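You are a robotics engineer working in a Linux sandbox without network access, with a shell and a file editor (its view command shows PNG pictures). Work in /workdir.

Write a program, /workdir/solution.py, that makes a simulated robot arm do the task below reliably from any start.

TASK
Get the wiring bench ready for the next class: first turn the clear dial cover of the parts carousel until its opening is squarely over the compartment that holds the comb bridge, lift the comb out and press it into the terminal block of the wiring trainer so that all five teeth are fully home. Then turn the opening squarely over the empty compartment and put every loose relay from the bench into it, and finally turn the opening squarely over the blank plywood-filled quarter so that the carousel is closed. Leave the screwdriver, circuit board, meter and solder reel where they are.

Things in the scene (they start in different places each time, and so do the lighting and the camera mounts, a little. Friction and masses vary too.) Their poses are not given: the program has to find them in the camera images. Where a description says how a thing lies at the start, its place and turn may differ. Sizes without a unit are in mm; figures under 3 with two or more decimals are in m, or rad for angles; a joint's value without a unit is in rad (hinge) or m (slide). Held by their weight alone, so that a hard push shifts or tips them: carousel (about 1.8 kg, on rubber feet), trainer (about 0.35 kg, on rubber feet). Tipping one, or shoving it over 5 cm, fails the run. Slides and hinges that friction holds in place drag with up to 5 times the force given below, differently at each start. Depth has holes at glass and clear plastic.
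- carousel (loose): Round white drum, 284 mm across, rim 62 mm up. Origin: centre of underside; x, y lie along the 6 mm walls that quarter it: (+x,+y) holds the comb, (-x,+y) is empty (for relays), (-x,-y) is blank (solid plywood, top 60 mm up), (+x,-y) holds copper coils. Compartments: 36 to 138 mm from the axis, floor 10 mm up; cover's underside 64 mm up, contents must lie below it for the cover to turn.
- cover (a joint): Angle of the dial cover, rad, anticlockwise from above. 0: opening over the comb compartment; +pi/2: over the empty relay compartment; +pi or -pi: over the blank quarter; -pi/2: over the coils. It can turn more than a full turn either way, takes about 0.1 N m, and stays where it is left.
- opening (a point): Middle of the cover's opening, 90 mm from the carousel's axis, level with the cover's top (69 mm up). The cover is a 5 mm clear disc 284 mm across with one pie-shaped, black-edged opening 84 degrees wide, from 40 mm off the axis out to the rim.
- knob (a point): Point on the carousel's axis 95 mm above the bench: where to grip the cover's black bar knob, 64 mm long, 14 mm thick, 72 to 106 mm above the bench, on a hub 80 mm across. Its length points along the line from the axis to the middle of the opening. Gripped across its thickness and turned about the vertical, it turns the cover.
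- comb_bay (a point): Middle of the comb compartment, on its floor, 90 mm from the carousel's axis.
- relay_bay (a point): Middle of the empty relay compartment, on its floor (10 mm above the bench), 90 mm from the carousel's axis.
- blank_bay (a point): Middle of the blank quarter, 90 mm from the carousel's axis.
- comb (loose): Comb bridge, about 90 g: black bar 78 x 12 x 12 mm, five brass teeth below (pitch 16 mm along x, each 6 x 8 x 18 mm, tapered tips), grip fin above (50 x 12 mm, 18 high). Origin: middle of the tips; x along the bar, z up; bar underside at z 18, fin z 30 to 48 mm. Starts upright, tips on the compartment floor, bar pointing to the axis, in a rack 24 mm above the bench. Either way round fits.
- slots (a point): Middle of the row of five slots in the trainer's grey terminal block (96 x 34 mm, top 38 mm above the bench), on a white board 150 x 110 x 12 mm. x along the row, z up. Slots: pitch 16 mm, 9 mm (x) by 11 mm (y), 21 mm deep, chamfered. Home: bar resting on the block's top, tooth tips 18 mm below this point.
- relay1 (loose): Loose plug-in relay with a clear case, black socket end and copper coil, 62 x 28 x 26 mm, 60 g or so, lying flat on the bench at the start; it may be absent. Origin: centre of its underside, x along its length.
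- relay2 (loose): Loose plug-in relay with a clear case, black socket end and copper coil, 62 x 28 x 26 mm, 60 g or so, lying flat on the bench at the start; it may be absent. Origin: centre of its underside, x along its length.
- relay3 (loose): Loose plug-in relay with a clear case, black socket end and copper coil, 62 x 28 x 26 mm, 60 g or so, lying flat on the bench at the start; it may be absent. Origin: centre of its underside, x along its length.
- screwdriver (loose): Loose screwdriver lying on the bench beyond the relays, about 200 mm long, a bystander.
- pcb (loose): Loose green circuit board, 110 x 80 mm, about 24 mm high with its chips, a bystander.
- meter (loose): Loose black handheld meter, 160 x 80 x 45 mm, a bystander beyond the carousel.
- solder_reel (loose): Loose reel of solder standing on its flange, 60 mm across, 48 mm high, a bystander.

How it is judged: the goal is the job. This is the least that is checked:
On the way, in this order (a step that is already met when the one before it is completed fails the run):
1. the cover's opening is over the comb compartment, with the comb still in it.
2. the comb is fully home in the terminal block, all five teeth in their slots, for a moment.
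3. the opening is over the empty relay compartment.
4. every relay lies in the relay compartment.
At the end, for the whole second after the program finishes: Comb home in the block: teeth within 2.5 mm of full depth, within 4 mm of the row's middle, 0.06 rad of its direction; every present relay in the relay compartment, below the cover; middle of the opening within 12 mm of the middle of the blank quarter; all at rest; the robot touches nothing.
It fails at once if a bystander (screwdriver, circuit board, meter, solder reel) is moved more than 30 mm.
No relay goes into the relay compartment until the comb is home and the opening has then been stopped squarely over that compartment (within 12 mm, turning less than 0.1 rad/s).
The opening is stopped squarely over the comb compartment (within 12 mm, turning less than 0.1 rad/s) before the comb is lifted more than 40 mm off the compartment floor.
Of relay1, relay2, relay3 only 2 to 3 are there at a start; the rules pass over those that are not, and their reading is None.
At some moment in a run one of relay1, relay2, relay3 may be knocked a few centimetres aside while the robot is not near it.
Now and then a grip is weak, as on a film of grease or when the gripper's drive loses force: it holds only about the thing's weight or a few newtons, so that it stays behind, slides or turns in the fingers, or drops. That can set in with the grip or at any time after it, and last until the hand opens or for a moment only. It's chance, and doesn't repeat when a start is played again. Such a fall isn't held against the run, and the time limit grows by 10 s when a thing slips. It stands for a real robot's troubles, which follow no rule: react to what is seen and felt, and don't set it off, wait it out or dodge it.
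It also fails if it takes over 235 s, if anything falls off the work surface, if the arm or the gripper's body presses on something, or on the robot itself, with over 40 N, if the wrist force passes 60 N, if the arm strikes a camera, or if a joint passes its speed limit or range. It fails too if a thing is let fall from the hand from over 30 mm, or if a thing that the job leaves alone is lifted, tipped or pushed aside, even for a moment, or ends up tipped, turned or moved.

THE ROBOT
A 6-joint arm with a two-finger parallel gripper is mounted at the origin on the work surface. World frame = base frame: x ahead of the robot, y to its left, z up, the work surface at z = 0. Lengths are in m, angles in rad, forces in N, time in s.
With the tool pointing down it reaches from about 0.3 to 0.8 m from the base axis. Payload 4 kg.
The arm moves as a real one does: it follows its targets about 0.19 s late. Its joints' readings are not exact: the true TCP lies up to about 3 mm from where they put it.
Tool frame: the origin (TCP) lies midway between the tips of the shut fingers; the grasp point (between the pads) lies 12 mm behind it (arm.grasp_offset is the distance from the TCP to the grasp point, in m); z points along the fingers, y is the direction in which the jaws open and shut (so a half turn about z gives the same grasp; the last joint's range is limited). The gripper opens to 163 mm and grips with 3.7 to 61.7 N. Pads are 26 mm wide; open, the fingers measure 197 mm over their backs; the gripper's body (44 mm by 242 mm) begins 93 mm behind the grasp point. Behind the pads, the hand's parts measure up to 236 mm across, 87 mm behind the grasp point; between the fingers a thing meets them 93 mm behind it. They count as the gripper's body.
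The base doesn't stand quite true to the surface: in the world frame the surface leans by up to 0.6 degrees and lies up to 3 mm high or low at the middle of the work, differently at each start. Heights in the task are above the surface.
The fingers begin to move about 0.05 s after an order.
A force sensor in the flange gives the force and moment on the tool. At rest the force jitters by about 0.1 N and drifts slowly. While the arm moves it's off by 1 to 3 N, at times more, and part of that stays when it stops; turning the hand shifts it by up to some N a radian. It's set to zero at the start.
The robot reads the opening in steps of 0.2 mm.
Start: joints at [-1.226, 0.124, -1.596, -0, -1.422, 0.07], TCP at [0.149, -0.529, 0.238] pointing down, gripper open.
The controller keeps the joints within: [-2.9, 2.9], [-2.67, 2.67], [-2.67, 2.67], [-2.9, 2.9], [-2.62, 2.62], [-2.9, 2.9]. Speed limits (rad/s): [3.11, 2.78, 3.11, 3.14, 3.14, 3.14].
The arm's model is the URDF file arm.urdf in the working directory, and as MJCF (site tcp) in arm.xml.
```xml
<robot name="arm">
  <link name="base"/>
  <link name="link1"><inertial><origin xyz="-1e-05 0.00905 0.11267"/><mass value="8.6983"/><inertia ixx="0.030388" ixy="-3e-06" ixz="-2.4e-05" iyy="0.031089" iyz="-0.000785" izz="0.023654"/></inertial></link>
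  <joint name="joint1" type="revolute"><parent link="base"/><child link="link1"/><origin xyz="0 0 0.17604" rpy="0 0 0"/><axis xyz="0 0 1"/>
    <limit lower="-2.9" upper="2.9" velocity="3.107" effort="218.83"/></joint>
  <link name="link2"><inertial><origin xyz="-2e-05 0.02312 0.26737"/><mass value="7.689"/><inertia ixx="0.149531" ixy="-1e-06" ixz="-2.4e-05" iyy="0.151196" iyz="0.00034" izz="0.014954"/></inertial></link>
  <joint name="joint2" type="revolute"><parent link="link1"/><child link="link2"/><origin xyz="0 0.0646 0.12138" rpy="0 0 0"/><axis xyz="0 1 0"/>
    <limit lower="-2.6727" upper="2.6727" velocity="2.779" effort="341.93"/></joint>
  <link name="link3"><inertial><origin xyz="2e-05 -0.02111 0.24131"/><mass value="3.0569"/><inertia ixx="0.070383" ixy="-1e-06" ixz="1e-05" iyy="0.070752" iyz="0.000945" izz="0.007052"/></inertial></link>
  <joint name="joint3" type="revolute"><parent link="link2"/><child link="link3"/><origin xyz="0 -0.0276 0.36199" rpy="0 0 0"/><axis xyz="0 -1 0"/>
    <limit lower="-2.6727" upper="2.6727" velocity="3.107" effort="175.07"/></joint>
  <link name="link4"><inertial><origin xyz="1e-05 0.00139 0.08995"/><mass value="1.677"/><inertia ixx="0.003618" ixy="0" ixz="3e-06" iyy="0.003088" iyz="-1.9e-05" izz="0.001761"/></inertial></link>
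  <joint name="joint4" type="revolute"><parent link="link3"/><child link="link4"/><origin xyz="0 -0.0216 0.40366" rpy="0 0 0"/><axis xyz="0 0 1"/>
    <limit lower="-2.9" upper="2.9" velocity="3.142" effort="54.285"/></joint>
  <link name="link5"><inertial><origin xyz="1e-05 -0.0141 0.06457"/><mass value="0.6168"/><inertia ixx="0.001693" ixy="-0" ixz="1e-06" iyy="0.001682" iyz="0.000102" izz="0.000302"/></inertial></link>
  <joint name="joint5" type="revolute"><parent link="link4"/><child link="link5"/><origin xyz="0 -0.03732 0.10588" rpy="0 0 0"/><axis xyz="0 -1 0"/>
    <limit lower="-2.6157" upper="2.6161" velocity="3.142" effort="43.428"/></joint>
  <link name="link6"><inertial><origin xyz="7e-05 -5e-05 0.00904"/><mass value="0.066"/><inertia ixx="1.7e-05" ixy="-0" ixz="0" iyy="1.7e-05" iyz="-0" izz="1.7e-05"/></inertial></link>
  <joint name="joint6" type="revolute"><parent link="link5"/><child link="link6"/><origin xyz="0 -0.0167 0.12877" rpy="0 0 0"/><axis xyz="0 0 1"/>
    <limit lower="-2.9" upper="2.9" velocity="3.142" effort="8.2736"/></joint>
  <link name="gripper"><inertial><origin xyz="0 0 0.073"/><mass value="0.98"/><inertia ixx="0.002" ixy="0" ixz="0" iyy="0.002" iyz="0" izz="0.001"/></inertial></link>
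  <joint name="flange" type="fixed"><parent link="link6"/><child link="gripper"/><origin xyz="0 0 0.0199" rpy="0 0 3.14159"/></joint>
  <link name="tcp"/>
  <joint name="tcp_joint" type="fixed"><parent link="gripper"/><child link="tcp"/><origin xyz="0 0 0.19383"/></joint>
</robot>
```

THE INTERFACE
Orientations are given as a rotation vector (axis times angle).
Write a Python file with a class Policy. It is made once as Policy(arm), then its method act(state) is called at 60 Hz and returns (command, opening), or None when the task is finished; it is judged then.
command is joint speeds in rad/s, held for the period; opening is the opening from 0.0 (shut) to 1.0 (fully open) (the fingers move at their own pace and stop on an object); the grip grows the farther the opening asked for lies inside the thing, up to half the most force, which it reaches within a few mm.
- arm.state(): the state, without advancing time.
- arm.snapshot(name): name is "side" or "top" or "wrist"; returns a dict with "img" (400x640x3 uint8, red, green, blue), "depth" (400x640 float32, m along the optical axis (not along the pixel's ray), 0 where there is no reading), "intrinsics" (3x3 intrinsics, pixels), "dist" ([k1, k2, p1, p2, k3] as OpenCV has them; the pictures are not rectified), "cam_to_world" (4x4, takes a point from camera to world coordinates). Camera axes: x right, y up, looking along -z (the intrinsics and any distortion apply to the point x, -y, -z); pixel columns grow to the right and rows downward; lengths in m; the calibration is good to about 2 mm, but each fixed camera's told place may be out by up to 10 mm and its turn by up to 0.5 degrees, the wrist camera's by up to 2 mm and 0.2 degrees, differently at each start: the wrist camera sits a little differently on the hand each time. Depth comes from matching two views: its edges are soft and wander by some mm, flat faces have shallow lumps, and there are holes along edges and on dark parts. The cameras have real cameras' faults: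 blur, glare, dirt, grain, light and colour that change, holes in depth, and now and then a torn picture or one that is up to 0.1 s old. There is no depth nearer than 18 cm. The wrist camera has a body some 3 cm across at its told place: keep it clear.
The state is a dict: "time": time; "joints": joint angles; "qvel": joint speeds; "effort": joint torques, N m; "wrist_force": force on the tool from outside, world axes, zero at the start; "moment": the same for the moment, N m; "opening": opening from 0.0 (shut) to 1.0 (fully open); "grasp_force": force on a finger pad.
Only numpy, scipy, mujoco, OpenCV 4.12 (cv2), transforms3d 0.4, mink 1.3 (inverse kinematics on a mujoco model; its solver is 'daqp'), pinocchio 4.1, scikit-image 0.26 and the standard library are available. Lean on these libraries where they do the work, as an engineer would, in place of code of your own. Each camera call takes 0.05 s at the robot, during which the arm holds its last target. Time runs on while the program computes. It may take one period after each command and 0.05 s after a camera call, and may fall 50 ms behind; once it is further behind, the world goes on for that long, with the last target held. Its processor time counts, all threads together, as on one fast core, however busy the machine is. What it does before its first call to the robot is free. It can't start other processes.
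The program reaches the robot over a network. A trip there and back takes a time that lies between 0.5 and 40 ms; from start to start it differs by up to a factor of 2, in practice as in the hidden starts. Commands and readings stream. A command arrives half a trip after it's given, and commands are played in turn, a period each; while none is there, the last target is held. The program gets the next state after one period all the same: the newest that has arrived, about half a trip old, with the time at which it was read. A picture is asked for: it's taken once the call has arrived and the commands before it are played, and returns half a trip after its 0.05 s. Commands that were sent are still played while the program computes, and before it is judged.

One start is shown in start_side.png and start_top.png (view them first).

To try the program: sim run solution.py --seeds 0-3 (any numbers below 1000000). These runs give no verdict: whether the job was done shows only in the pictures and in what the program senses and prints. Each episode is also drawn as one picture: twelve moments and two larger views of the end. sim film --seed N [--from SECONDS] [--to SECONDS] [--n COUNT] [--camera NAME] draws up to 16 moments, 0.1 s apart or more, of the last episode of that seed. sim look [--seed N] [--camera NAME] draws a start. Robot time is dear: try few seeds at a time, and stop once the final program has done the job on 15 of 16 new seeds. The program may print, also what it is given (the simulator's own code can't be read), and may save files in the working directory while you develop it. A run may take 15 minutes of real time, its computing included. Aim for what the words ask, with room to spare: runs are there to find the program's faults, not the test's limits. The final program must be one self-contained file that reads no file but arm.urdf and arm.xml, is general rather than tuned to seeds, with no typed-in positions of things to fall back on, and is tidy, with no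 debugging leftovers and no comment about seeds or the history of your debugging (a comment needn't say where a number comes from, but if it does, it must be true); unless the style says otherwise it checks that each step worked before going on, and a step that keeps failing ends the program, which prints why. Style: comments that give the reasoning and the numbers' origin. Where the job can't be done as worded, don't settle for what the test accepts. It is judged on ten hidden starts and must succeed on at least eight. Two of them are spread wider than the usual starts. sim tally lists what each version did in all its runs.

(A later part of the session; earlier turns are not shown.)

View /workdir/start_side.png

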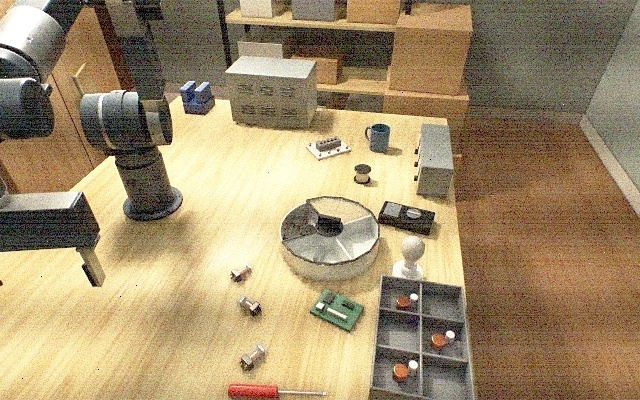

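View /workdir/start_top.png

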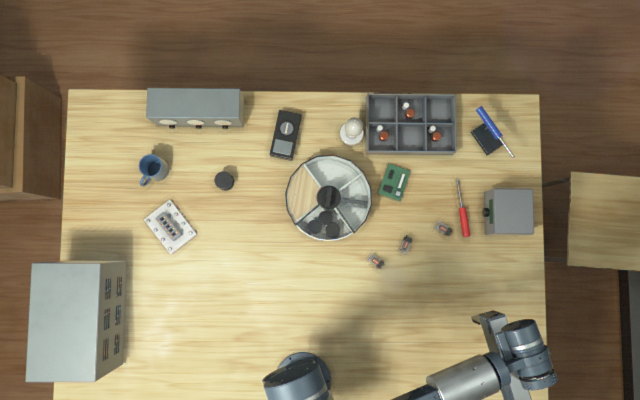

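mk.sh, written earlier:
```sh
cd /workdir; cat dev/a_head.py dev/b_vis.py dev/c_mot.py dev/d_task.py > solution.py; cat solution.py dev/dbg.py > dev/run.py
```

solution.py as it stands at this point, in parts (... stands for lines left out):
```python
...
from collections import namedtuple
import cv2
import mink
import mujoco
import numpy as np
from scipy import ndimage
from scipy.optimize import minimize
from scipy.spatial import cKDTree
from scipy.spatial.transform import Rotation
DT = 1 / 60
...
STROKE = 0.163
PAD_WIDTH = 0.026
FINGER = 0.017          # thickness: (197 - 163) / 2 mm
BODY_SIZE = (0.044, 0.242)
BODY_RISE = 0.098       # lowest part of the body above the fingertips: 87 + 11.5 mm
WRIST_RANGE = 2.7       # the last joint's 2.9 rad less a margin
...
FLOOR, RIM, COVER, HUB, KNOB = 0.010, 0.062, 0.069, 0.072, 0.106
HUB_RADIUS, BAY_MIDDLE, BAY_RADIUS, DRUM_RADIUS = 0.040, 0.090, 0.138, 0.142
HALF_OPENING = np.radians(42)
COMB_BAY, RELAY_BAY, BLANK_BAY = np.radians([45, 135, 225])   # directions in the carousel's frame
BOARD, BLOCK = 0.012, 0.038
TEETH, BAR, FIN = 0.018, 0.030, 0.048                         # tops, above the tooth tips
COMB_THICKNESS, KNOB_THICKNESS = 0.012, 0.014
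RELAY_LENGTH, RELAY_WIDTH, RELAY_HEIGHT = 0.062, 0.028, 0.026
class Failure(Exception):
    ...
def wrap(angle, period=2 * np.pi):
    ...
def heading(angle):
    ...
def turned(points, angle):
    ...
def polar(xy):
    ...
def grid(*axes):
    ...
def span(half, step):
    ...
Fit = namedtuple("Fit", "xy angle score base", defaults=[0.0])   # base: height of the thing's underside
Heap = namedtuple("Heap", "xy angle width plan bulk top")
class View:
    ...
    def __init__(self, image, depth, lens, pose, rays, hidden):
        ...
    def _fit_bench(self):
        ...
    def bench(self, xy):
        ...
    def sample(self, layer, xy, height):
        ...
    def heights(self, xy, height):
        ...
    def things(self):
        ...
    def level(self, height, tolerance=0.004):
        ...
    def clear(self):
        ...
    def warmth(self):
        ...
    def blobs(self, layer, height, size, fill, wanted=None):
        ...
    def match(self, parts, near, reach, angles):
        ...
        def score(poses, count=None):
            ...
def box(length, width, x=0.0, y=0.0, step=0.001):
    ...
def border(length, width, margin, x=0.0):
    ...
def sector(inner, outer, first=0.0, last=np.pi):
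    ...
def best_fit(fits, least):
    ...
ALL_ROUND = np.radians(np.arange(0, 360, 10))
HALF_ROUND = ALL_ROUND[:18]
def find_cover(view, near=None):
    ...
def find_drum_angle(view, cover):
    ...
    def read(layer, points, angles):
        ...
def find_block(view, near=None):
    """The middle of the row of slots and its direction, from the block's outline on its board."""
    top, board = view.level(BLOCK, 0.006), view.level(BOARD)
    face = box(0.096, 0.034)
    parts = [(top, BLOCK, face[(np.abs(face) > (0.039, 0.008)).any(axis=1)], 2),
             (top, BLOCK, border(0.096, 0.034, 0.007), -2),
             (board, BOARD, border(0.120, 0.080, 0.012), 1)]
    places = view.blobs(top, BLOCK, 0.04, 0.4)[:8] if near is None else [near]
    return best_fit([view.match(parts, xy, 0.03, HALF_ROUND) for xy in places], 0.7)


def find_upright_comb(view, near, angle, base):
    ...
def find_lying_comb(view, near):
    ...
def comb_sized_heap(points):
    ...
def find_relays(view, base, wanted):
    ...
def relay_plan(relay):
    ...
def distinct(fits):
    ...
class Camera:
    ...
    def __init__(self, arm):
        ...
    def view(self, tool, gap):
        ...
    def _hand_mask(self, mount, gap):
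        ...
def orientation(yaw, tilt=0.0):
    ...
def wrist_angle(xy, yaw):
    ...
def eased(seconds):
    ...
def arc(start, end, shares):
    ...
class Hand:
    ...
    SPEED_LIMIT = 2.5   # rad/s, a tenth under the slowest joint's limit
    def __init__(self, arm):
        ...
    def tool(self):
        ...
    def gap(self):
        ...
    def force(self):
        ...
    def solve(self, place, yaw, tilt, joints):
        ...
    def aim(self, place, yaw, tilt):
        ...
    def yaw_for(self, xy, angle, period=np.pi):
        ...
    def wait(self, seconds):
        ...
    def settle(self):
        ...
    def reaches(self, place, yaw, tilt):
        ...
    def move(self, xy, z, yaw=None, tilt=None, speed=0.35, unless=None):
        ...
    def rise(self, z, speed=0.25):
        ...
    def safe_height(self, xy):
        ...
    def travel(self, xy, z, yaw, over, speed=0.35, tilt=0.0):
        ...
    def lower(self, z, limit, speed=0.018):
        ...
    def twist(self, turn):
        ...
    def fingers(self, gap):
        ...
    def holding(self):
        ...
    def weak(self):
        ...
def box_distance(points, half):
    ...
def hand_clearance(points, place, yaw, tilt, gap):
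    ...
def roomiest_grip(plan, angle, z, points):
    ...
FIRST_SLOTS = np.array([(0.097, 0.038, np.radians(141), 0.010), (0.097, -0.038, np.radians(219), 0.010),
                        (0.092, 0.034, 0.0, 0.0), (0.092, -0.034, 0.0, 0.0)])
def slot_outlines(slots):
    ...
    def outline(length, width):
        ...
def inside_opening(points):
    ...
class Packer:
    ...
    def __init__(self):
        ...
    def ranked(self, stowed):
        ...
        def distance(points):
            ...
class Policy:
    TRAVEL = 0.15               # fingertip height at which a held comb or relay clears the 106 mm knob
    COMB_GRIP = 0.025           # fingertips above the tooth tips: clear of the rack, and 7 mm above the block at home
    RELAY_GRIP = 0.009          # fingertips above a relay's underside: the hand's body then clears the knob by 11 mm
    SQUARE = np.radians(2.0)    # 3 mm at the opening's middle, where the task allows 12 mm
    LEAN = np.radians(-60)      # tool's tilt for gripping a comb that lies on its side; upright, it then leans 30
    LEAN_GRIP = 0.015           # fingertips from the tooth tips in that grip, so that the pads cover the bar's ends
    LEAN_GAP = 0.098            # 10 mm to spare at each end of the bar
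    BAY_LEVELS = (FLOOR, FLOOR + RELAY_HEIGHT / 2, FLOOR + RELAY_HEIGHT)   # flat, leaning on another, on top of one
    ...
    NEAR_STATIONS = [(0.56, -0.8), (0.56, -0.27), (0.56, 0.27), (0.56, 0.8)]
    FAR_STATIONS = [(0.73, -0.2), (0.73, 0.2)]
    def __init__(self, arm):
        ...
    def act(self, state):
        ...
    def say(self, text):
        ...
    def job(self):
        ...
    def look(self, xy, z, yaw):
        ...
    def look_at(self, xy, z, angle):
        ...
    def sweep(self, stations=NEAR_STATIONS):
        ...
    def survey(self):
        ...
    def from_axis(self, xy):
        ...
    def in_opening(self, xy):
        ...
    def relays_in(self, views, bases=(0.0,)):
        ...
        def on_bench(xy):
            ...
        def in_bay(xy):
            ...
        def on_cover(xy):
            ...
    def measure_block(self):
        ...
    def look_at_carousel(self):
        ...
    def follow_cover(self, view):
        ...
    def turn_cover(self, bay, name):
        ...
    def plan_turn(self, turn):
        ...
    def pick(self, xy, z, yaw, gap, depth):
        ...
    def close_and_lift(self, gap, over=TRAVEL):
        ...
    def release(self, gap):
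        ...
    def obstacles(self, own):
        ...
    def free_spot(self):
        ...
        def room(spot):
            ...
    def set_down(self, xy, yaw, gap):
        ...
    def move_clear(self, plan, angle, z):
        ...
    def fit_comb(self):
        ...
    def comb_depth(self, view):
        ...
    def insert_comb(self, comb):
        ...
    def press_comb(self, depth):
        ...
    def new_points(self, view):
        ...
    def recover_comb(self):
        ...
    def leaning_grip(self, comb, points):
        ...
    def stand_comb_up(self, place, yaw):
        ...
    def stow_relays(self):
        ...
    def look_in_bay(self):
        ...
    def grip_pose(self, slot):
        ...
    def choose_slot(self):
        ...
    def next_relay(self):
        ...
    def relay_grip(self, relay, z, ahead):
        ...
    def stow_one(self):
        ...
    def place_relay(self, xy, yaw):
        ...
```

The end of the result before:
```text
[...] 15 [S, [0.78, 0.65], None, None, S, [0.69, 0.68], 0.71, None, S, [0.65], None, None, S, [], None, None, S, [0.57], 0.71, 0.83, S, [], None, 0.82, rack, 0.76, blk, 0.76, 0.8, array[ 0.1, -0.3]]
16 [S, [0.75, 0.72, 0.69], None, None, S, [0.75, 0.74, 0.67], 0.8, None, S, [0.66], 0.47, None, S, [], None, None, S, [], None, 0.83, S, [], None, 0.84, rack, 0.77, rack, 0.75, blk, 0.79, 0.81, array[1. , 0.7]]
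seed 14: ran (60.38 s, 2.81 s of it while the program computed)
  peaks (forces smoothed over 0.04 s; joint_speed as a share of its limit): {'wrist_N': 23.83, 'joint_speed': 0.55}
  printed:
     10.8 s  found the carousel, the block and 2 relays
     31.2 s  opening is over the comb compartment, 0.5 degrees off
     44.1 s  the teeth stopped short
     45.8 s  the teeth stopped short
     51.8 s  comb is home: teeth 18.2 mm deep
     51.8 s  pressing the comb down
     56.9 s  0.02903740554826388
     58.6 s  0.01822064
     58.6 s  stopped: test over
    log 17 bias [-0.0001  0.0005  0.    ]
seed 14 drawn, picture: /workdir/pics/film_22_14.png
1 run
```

```bash
cd /workdir; sed -i 's/HALF_ROUND) for xy in places\], 0.7)/HALF_ROUND) for xy in places], 0.6)/' dev/b_vis.py; sh dev/mk.sh; sed -n 1,700p solution.py | sed -n '70,130p;355,690p'
```

```text
    return np.arange(-count, count + 1) * step


# ---------------------------------------------------------------------------------------- seeing

Fit = namedtuple("Fit", "xy angle score base", defaults=[0.0])   # base: height of the thing's underside
Heap = namedtuple("Heap", "xy angle width plan bulk top")


class View:
    """A wrist-camera picture, with the height above the bench of what each pixel shows."""

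    def __init__(self, image, depth, lens, pose, rays, hidden):
        self.image, self.lens, self.pose = image.astype(np.float32) + 1, lens, pose
        self.rays = rays @ pose[:3, :3].T
        self.points = pose[:3, 3] + self.rays * depth[..., None]
        self.seen = ~hidden
        self.solid = self.seen & (depth > 0)
        self.hole = self.seen & (depth == 0)
        self.plane = self._fit_bench()
        self.height = self.points[..., 2] - self.bench(self.points[..., :2])

    def _fit_bench(self):
        """The bench fills most of every view; narrowing the band sheds the things that stand on it."""
        points = self.points[::4, ::4][self.solid[::4, ::4]]
        points = points[np.abs(points[:, 2]) < 0.02]
        if len(points) < 300:
            raise Failure("the wrist camera does not see the bench")
        basis = np.c_[points[:, :2], np.ones(len(points))]
        plane = np.array([0, 0, np.median(points[:, 2])])
        for band in (0.007, 0.005, 0.003, 0.002):
            near = np.abs(basis @ plane - points[:, 2]) < band
            plane = np.linalg.lstsq(basis[near], points[near, 2], rcond=None)[0]
        return plane

    def bench(self, xy):
        return xy @ self.plane[:2] + self.plane[2]

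    def sample(self, layer, xy, height):
        """A per-pixel layer read at the places xy (rows, columns, 2) of the plane at this height."""
        world = np.dstack([xy, self.bench(xy) + height])
        camera = (world - self.pose[:3, 3]) @ self.pose[:3, :3]
        x, y = -camera[..., 0] / camera[..., 2], camera[..., 1] / camera[..., 2]
        matrix, (k1, k2, p1, p2, k3) = self.lens
        r2 = np.minimum(x * x + y * y, 1.5)   # the lens model folds back beyond the picture's corners
        gain = 1 + r2 * (k1 + r2 * (k2 + r2 * k3))
        u = matrix[0, 0] * (x * gain + 2 * p1 * x * y + p2 * (r2 + 2 * x * x)) + matrix[0, 2]
        v = matrix[1, 1] * (y * gain + 2 * p2 * x * y + p1 * (r2 + 2 * y * y)) + matrix[1, 2]
        return cv2.remap(np.float32(layer), np.float32(u), np.float32(v), cv2.INTER_LINEAR)

    def heights(self, xy, height):
        """The valid height readings at the places xy (n, 2) of the plane at this height."""
        return self.sample(self.height, xy[None], height)[self.sample(self.solid, xy[None], height) > 0.999]

    def things(self):
        """World points on whatever stands on the bench, without lone stray readings."""
        raised = ndimage.binary_opening(self.solid & (self.height > 0.006))
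        return self.points[::2, ::2][raised[::2, ::2]]

    # Layers are +1 where a feature is, -1 where it is not, and 0 where the picture cannot tell.


    def __init__(self, arm):
        self.arm = arm
        self.bias = np.zeros(3)   # error of the camera's told place, in the tool frame
        self.lens = self.rays = None

    def view(self, tool, gap):
        """The median of three pictures, so that one torn picture does no harm."""
        shots = [self.arm.snapshot("wrist") for _ in range(3)]
        image, depth = (np.maximum(np.minimum(a, b), np.minimum(np.maximum(a, b), c))
                        for a, b, c in ([shot[key] for shot in shots] for key in ("img", "depth")))
        if self.rays is None:
            self.lens = np.array(shots[0]["intrinsics"]), np.array(shots[0]["dist"])
            pixels = grid(*map(np.arange, depth.shape))[:, None, ::-1].astype(float)
            x, y = cv2.undistortPoints(pixels, *self.lens).reshape(*depth.shape, 2).transpose(2, 0, 1)
            self.rays = np.dstack([x, -y, -np.ones_like(x)])
        pose = np.array(shots[-1]["cam_to_world"])
        pose[:3, 3] -= tool[:3, :3] @ self.bias
        return View(image, depth, self.lens, pose, self.rays, self._hand_mask(np.linalg.inv(tool) @ pose, gap))

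    def _hand_mask(self, mount, gap):
        """Pixels whose rays meet the hand, modelled as boxes a few mm oversize in the tool frame."""
        rays = self.rays[::2, ::2] @ mount[:3, :3].T
        inner, outer = gap / 2 - 0.004, gap / 2 + FINGER + 0.004
        boxes = [((-0.018, inner, -0.2), (0.018, outer, 0.004)), ((-0.018, -outer, -0.2), (0.018, -inner, 0.004)),
                 ((-0.022, -0.13, -0.2), (0.022, 0.13, -0.107))]
        mask = np.zeros(rays.shape[:2], bool)
        for corners in boxes:
            low, high = ((np.array(corner) - mount[:3, 3]) / rays for corner in corners)
            mask |= np.minimum(low, high).max(axis=2) < np.maximum(low, high).min(axis=2)
        return mask.repeat(2, axis=0).repeat(2, axis=1)


# ---------------------------------------------------------------------------------------- moving

def orientation(yaw, tilt=0.0):
    """Tool pointing down with its x axis (the camera's side) at `yaw`, then tilted about the jaws' axis."""
    return Rotation.from_euler("ZYX", [yaw, tilt, np.pi]).as_matrix()


def wrist_angle(xy, yaw):
    """The last joint's angle with the tool pointing down. The arm's links are offset 39 mm sideways in all."""
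    radius, bearing = polar(xy)
    return bearing + np.arcsin(0.039 / radius) - yaw


def eased(seconds):
    """Shares of the way from 0 to 1, one per control period, starting and ending at rest."""
    share = np.linspace(0, 1, int(seconds / DT) + 2)[1:]
    return share ** 2 * (3 - 2 * share)


def arc(start, end, shares):
    """Places on the way between two, curving round the robot's base so that the hand keeps away from it."""
    (r0, a0), (r1, a1) = polar(start), polar(end)
    return (r0 + (r1 - r0) * shares)[:, None] * heading(a0 + (a1 - a0) * shares)


class Hand:
    """Moves the tool and works the fingers. Yaw is kept unwrapped, as the last joint is."""

    SPEED_LIMIT = 2.5   # rad/s, a tenth under the slowest joint's limit

    def __init__(self, arm):
        self.model = mink.Configuration(mujoco.MjModel.from_xml_path("arm.xml"))
        self.task = mink.FrameTask("tcp", "site", position_cost=1.0, orientation_cost=0.5)
        self.state = arm.state()
        self.target = np.array(self.state["joints"])
        self.asked_gap = STROKE
        tool = self.tool()
        self.place, self.yaw, self.tilt = tool[:3, 3], polar(tool[:2, 0])[1], 0.0
        self.tall = np.empty((0, 3))   # world points on the things that the hand has to pass over
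        self.last_held = None          # where to start looking for a thing that was dropped

    def tool(self):
        self.model.update(np.array(self.state["joints"]))
        return self.model.get_transform_frame_to_world("tcp", "site").as_matrix()

    def gap(self):
        return self.state["opening"] * STROKE

    def force(self):
        return np.array(self.state["wrist_force"])

    def solve(self, place, yaw, tilt, joints):
        self.model.update(joints)
        rotation = mink.SO3.from_matrix(orientation(yaw, tilt))
        self.task.set_target(mink.SE3.from_rotation_and_translation(rotation, place))
        for _ in range(2):
            self.model.integrate_inplace(mink.solve_ik(self.model, [self.task], 1.0, "daqp", damping=1e-6), 1.0)
        return self.model.q

    def aim(self, place, yaw, tilt):
        self.place, self.yaw, self.tilt = np.array(place), yaw, tilt
        if self.state["grasp_force"] > 0.3 and self.holding():
            self.last_held = self.place[:2]
        return self.solve(self.place, yaw, tilt, self.target)

    def yaw_for(self, xy, angle, period=np.pi):
        """Of the yaws `angle` + k `period` that the wrist can reach at xy, the one that needs least turning."""
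        yaws = wrap(angle, period) + period * np.arange(-3, 4)
        wrist = wrist_angle(xy, yaws)
        cost = np.abs(wrist - wrist_angle(self.place[:2], self.yaw)) + 0.3 * np.abs(wrist)
        return yaws[(cost + 100 * np.maximum(np.abs(wrist) - WRIST_RANGE, 0)).argmin()]

    def wait(self, seconds):
        for _ in range(round(seconds / DT)):
            yield self.aim(self.place, self.yaw, self.tilt)

    def settle(self):
        """Waits out the 0.19 s lag and the joints' creep, until the arm is still."""
        yield from self.wait(0.35)
        for _ in range(10):
            before = self.tool()
            yield from self.wait(0.1)
            if np.abs(self.tool() - before)[:3, 3].max() < 0.0002 and np.abs(self.state["qvel"]).max() < 0.02:
                return

    def reaches(self, place, yaw, tilt):
        """Whether the tool can go there upright and then tilt, clear of joint limits and of the wrist's singularity."""
        start, joints = np.r_[self.place, self.yaw, 0], self.target
        for pose in np.vstack([np.linspace(start, np.r_[place, yaw, 0], 12),
                               np.linspace(np.r_[place, yaw, 0], np.r_[place, yaw, tilt], 10)]):
            joints = self.solve(pose[:3], *pose[3:], joints)
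            if (np.abs(joints) > self.model.model.jnt_range[:, 1] - 0.1).any() or abs(joints[4]) < 0.4:
                return False
        return True

    def move(self, xy, z, yaw=None, tilt=None, speed=0.35, unless=None):
        """A smooth move at this mean speed. Returns False if `unless()` came true and stopped it."""
        start = np.r_[self.place, self.yaw, self.tilt]
        end = np.r_[xy, z, self.yaw if yaw is None else yaw, self.tilt if tilt is None else tilt]
        distance = np.linalg.norm(end[:3] - start[:3])
        turn = abs(wrist_angle(end[:2], end[3]) - wrist_angle(start[:2], start[3])) + 2 * abs(end[4] - start[4])
        rest = self.force()
        # The wrist turns at a mean 1.3 rad/s, which peaks at two thirds of its limit.
        shares = eased(max(distance / speed, turn / 1.3) + 0.3 * min(1, distance / 0.01 + turn / 0.05))
        poses = start + np.outer(shares, end - start)
        poses[:, :2] = arc(start[:2], end[:2], shares)
        for pose in poses:
            yield self.aim(pose[:3], *pose[3:])
            if np.linalg.norm(self.force()) > np.linalg.norm(rest) + 30:
                # The arm would follow its old target for another 0.19 s, so put that back where the arm is.
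                yield self.aim(self.tool()[:3, 3], self.yaw, self.tilt)
                raise Failure("the arm ran into something")
            if unless and unless():
                return False
        return True

    def rise(self, z, speed=0.25):
        if z > self.place[2]:
            yield from self.move(self.place[:2], z, speed=speed)

    def safe_height(self, xy):
        """The z at which the open fingers, or what they hold, and the hand's body pass over all on the way to xy."""
        distance = cKDTree(arc(self.place[:2], xy, np.linspace(0, 1, 40))).query(self.tall[:, :2])[0]
        under_fingers = self.tall[distance < STROKE / 2 + FINGER + 0.015, 2].max(initial=0)
        under_body = self.tall[distance < BODY_SIZE[1] / 2 + 0.02, 2].max(initial=0)
        return max(under_fingers + 0.04, under_body - BODY_RISE + 0.03)

    def travel(self, xy, z, yaw, over, speed=0.35, tilt=0.0):
        """Up to at least z = `over`, across with the tool upright, and down to z at this tilt."""
        over = max(over, self.safe_height(xy))
        yield from self.rise(over)
        if self.tilt:
            yield from self.move(self.place[:2], self.place[2], tilt=0.0)
        yield from self.move(xy, max(z, over), yaw, speed=speed)
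        if tilt:
            yield from self.move(xy, max(z, over), tilt=tilt)
        if z < over:
            yield from self.move(xy, z, speed=0.6 * speed)

    def lower(self, z, limit, speed=0.018):
        """Straight down to z, feeling the way. Returns the z at which the force passed `limit`, or None.

        The arm cannot stop at once: hard contacts were measured to peak at about 2 N for each mm/s of speed,
        and at 4 N close to the base. So 18 mm/s is for when none is expected, and the others are made slower.
        Joint friction pulls the tool about 1 mm off the line, so the target is steered against that.
        """
        line, rest = self.place[:2].copy(), self.force()
        for _ in range(int((max(self.place[2] - z, 0) / speed + 0.35) / DT)):
            here = self.tool()[:3, 3]
            steer = np.clip(self.place[:2] + 2 * DT * (line - here[:2]), line - 0.002, line + 0.002)
            if self.force()[2] - rest[2] > limit:
                yield self.aim(np.r_[steer, here[2] + 0.0005], self.yaw, self.tilt)
                return here[2]
            yield self.aim(np.r_[steer, max(z, self.place[2] - speed * DT)], self.yaw, self.tilt)
        return None

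    def twist(self, turn):
        """Turns the gripped knob about the vertical. Returns False if it had to stop.

        It stops on a jam (twice the 0.5 N m that the cover takes at most) or if the knob pries the fingers apart.
        """
        start, rest, gap = self.yaw, self.state["moment"][2], self.gap()
        for share in eased(abs(turn) / 0.9 + 0.4):
            if abs(self.state["moment"][2] - rest) > 1.0 or self.gap() > gap + 0.003:
                yield self.aim(self.place, self.yaw + wrap(polar(self.tool()[:2, 0])[1] - self.yaw), 0.0)
                return False
            yield self.aim(self.place, start + turn * share, 0.0)
        yield from self.wait(0.7)
        return True

    def fingers(self, gap):
        """Asks for this gap and waits until the fingers have stopped."""
        self.asked_gap = min(gap, STROKE)
        yield from self.wait(0.15)
        for _ in range(40):
            before = self.gap()
            yield from self.wait(0.1)
            if abs(self.gap() - before) < 0.0003:
                return

    def holding(self):
        """Something is between the pads: the thinnest thing to be gripped is a comb's 6 mm tooth."""
        return self.gap() > 0.005

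    def weak(self):
        """A sound grip reads a steady 30.8 N; slipping ones were measured at 2 to 23 N."""
        return self.state["grasp_force"] < 26


def box_distance(points, half):
    """Distance of points from a box about the origin with these half sizes; negative inside."""
    excess = np.abs(points) - half
    return np.linalg.norm(np.maximum(excess, 0), axis=-1) + np.minimum(excess.max(axis=-1), 0)


def hand_clearance(points, place, yaw, tilt, gap):
    """How near the fingers, and how near the rest of the hand, come to any of the world points."""
    local = (points - place) @ orientation(yaw, tilt)
    local[:, 1] = np.abs(local[:, 1])
    boxes = [((0, (gap + FINGER) / 2, -0.05), (PAD_WIDTH / 2, FINGER / 2, 0.05)),
             ((0, 0, -BODY_RISE - 0.05), (BODY_SIZE[0] / 2, BODY_SIZE[1] / 2, 0.05)),
             ((0.066, 0, -0.173), (0.02, 0.02, 0.02)),   # the camera
             ((0, 0, -0.30), (0.06, 0.06, 0.11))]        # the wrist
    fingers, *rest = (box_distance(local - middle, half).min(initial=1.0) for middle, half in boxes)
    return fingers, min(rest)


def roomiest_grip(plan, angle, z, points):
    """A grip from above on a thing with these points in plan, lying along `angle`, that keeps clear of the points.

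    Grips that are square, central and close-fitting are tried first. Returns (xy, yaw, gap), or None.
    """
    middle = (plan.min(axis=0) + plan.max(axis=0)) / 2
    near = points[(np.linalg.norm(points[:, :2] - middle, axis=1) < 0.17) & (points[:, 2] > z - 0.004)]
    margins = [0.003, 0.009, 0.015]
    choices = grid([0, np.pi / 2, 0.2, -0.2], span(0.036, 0.006), margins, margins)
    cost = 0.05 * np.abs(np.sin(2 * choices[:, 0])) + np.abs(choices[:, 1]) + choices[:, 2:].sum(axis=1)
    for turn, along, right, left in choices[np.argsort(cost, kind="stable")]:
        local = turned(plan - middle, -angle - turn)
        across = local[np.abs(local[:, 0] - along) < PAD_WIDTH / 2, 1]
        if len(across) > 0.08 * len(plan):
            low, high = across.min() - right, across.max() + left
            xy = middle + turned(np.array([along, (low + high) / 2]), angle + turn)
            if min(hand_clearance(near, np.r_[xy, z], angle + turn, 0, high - low)) > 0.001:
                return xy, angle + turn, high - low
    return None


# ------------------------------------------------------------------------ packing the relays

# A slot is a relay's place in the compartment: x from the axis along the middle of the opening, y to
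# its left, the relay's direction, and how far along that direction the fingers grip it from its middle.
# The first two come from a numerical search for the roomiest way to set down three relays with the
# fingers at floor level: it leaves 3.6 mm all round. The other two are for when those are blocked.
FIRST_SLOTS = np.array([(0.097, 0.038, np.radians(141), 0.010), (0.097, -0.038, np.radians(219), 0.010),
                        (0.092, 0.034, 0.0, 0.0), (0.092, -0.034, 0.0, 0.0)])


def slot_outlines(slots):
    """Points round the relay, and round the fingers that hold it, for each slot."""
    def outline(length, width):
        side = np.linspace(-0.5, 0.5, 13)
        return np.vstack([grid(side, side[::12]), grid(side[::12], side)]) * (length, width)

    relay = slots[:, None, :2] + turned(outline(RELAY_LENGTH, RELAY_WIDTH), slots[:, 2:3])
    grip = slots[:, :2] + slots[:, 3:] * heading(slots[:, 2])
    return relay, grip[:, None] + turned(outline(PAD_WIDTH, RELAY_WIDTH + 2 * FINGER), slots[:, 2:3])


def inside_opening(points):
    """How far points, in the opening's frame, lie inside its edges, the hub and the drum's wall."""
    radius = np.linalg.norm(points, axis=-1)
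    edge = points[..., 0] * np.sin(HALF_OPENING) - np.abs(points[..., 1]) * np.cos(HALF_OPENING)
    return np.minimum(edge, np.minimum(radius - HUB_RADIUS, BAY_RADIUS - radius))


class Packer:
    """Chooses slots: the preferred ones, or any other that passes through the opening with 2.5 mm to spare."""

    def __init__(self):
        batches = [FIRST_SLOTS] + [grid(np.arange(0.058, 0.116, 0.002), span(0.046, 0.002), [angle], [0, 0.010])
                                   for angle in np.radians(np.arange(0, 360, 4))]
        slots = np.vstack(batches)
        room = np.concatenate([inside_opening(np.hstack(slot_outlines(batch))).min(axis=1) for batch in batches])
        self.slots, self.room = slots[room > 0.0025], room[room > 0.0025]

    def ranked(self, stowed):
        """Yields the usable slots, best first, given the (xy, angle) of the relays already there.

        The first two relays take the preferred slots if they can, so that room is left for a third.
        Fingers that land on a stowed relay do no harm, so that only counts against a slot.
        """
        def distance(points):
            return np.min([np.ones(points.shape[:-1])] + [
                box_distance(turned(points - xy, -angle), (RELAY_LENGTH / 2, RELAY_WIDTH / 2))
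                for xy, angle in stowed], axis=0)

        # A cheap test of three points on the relay's middle line spares most of the work on outlines.
        spine = self.slots[:, None, :2] + span(0.017, 0.017)[:, None] * heading(self.slots[:, 2:3])
        index = np.flatnonzero(distance(spine).min(axis=1) > RELAY_WIDTH / 2)
        for batch in ([index[index < len(FIRST_SLOTS)]] if len(stowed) < 2 else []) + [index]:
            slots = self.slots[batch]
            room, finger_room = (distance(points).min(axis=1) for points in slot_outlines(slots))
            room = np.minimum(room, self.room[batch])
            merit = np.minimum(room, finger_room + 0.002) - 0.1 * slots[:, 3] if batch is index else 1 - 0.1 * batch
            for best in np.argsort(-np.where(finger_room > 0.0005, merit, room - 0.02)):
                if room[best] > 0.0015:
                    yield slots[best]


# --------------------------------------------------------------------------------------- the job

class Policy:
    TRAVEL = 0.15               # fingertip height at which a held comb or relay clears the 106 mm knob
    COMB_GRIP = 0.025           # fingertips above the tooth tips: clear of the rack, and 7 mm above the block at home
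    RELAY_GRIP = 0.009          # fingertips above a relay's underside: the hand's body then clears the knob by 11 mm
    SQUARE = np.radians(2.0)    # 3 mm at the opening's middle, where the task allows 12 mm
    LEAN = np.radians(-60)      # tool's tilt for gripping a comb that lies on its side; upright, it then leans 30
    LEAN_GRIP = 0.015           # fingertips from the tooth tips in that grip, so that the pads cover the bar's ends
    LEAN_GAP = 0.098            # 10 mm to spare at each end of the bar
    BAY_LEVELS = (FLOOR, FLOOR + RELAY_HEIGHT / 2, FLOOR + RELAY_HEIGHT)   # flat, leaning on another, on top of one
    # (radius, bearing) of the views that cover the arm's reach; the far ones show what stands at its edge.
    NEAR_STATIONS = [(0.56, -0.8), (0.56, -0.27), (0.56, 0.27), (0.56, 0.8)]
```

```bash
cd /workdir; python - <<'E'
s=open('dev/b_vis.py').read()
s=s.replace('''        self.rays = rays @ pose[:3, :3].T
        self.points = pose[:3, 3] + self.rays * depth[..., None]
''','''        self.points = pose[:3, 3] + (rays @ pose[:3, :3].T) * depth[..., None]
''')
open('dev/b_vis.py','w').write(s)
s=open('dev/c_mot.py').read()
s=s.replace("slipping ones were measured at 2 to 23 N","weak ones mostly read 2 to 23 N")
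open('dev/c_mot.py','w').write(s)
E
sh dev/mk.sh; sim run solution.py --seeds 100-107
```

```text
seed 100: ran (127.13 s, 7.2 s of it while the program computed)
  peaks (forces smoothed over 0.04 s; joint_speed as a share of its limit): {'wrist_N': 24.36, 'joint_speed': 0.55}
  printed:
     10.8 s  found the carousel, the block and 2 relays
     31.5 s  opening is over the comb compartment, 0.1 degrees off
     48.6 s  comb is home: teeth 18.0 mm deep
     61.6 s  opening is over the relay compartment, 0.0 degrees off
    111.4 s  all 2 relays lie in their compartment
    125.2 s  opening is over the blank quarter, 0.8 degrees off
    125.2 s  done
seed 101: ran (145.42 s, 7.92 s of it while the program computed)
  peaks (forces smoothed over 0.04 s; joint_speed as a share of its limit): {'wrist_N': 23.61, 'joint_speed': 0.55}
  printed:
     10.8 s  found the carousel, the block and 3 relays
     33.1 s  opening is over the comb compartment, 0.2 degrees off
     50.8 s  comb is home: teeth 18.1 mm deep
     63.9 s  opening is over the relay compartment, 0.2 degrees off
     92.1 s  the grip did not hold
    129.5 s  all 3 relays lie in their compartment
    143.3 s  opening is over the blank quarter, 0.5 degrees off
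    143.3 s  done
seed 102: ran (158.25 s, 8.65 s of it while the program computed)
  peaks (forces smoothed over 0.04 s; joint_speed as a share of its limit): {'wrist_N': 22.3, 'joint_speed': 0.55}
  printed:
     10.8 s  found the carousel, the block and 3 relays
     33.0 s  opening is over the comb compartment, 0.4 degrees off
     50.3 s  comb is home: teeth 18.1 mm deep
     63.1 s  opening is over the relay compartment, 0.7 degrees off
     72.2 s  the grip did not hold
     81.7 s  the grip did not hold
    143.7 s  all 3 relays lie in their compartment
    156.1 s  opening is over the blank quarter, 0.3 degrees off
    156.1 s  done
seed 103: ran (136.88 s, 7.33 s of it while the program computed)
  peaks (forces smoothed over 0.04 s; joint_speed as a share of its limit): {'wrist_N': 22.36, 'joint_speed': 0.55}
  printed:
     10.8 s  found the carousel, the block and 3 relays
     33.3 s  opening is over the comb compartment, 0.8 degrees off
     51.4 s  comb is home: teeth 18.3 mm deep
     64.3 s  opening is over the relay compartment, 0.5 degrees off
    122.0 s  all 3 relays lie in their compartment
    134.7 s  opening is over the blank quarter, 0.4 degrees off
    134.7 s  done
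seed 104: ran (153.77 s, 7.12 s of it while the program computed)
  peaks (forces smoothed over 0.04 s; joint_speed as a share of its limit): {'wrist_N': 27.87, 'joint_speed': 0.55}
  printed:
     10.9 s  found the carousel, the block and 3 relays
     33.8 s  opening is over the comb compartment, 0.5 degrees off
     51.2 s  comb is home: teeth 18.0 mm deep
     64.2 s  opening is over the relay compartment, 0.8 degrees off
     72.5 s  the grip did not hold
     99.7 s  the grip did not hold
    139.2 s  all 3 relays lie in their compartment
    151.7 s  opening is over the blank quarter, 0.7 degrees off
    151.7 s  done
seed 105: ran (138.27 s, 7.23 s of it while the program computed)
  peaks (forces smoothed over 0.04 s; joint_speed as a share of its limit): {'wrist_N': 21.91, 'joint_speed': 0.55}
  printed:
     10.9 s  found the carousel, the block and 3 relays
     34.1 s  opening is over the comb compartment, 0.0 degrees off
     52.3 s  comb is home: teeth 18.1 mm deep
     65.8 s  opening is over the relay compartment, 0.2 degrees off
    123.6 s  all 3 relays lie in their compartment
    136.2 s  opening is over the blank quarter, 1.0 degrees off
    136.2 s  done
seed 106: ran (133.38 s, 6.28 s of it while the program computed)
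  peaks (forces smoothed over 0.04 s; joint_speed as a share of its limit): {'wrist_N': 20.23, 'joint_speed': 0.57}
  printed:
     10.8 s  found the carousel, the block and 2 relays
     33.8 s  opening is over the comb compartment, 0.1 degrees off
     51.3 s  comb is home: teeth 18.0 mm deep
     64.2 s  opening is over the relay compartment, 0.0 degrees off
    118.4 s  all 2 relays lie in their compartment
    131.4 s  opening is over the blank quarter, 0.4 degrees off
    131.4 s  done
seed 107: ran (127.17 s, 6.32 s of it while the program computed)
  peaks (forces smoothed over 0.04 s; joint_speed as a share of its limit): {'wrist_N': 20.59, 'joint_speed': 0.55}
  printed:
     10.8 s  found the carousel, the block and 2 relays
     31.5 s  opening is over the comb compartment, 0.4 degrees off
     48.1 s  comb is home: teeth 18.0 mm deep
     62.1 s  opening is over the relay compartment, 0.1 degrees off
    111.7 s  all 2 relays lie in their compartment
    125.1 s  opening is over the blank quarter, 0.1 degrees off
    125.1 s  done
seed 100 drawn, picture: /workdir/pics/film_30_100.png
seed 101 drawn, picture: /workdir/pics/film_30_101.png
seed 102 drawn, picture: /workdir/pics/film_30_102.png
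seed 103 drawn, picture: /workdir/pics/film_30_103.png
seed 104 drawn, picture: /workdir/pics/film_30_104.png
seed 105 drawn, picture: /workdir/pics/film_30_105.png
seed 106 drawn, picture: /workdir/pics/film_30_106.png
seed 107 drawn, picture: /workdir/pics/film_30_107.png
8 run
```

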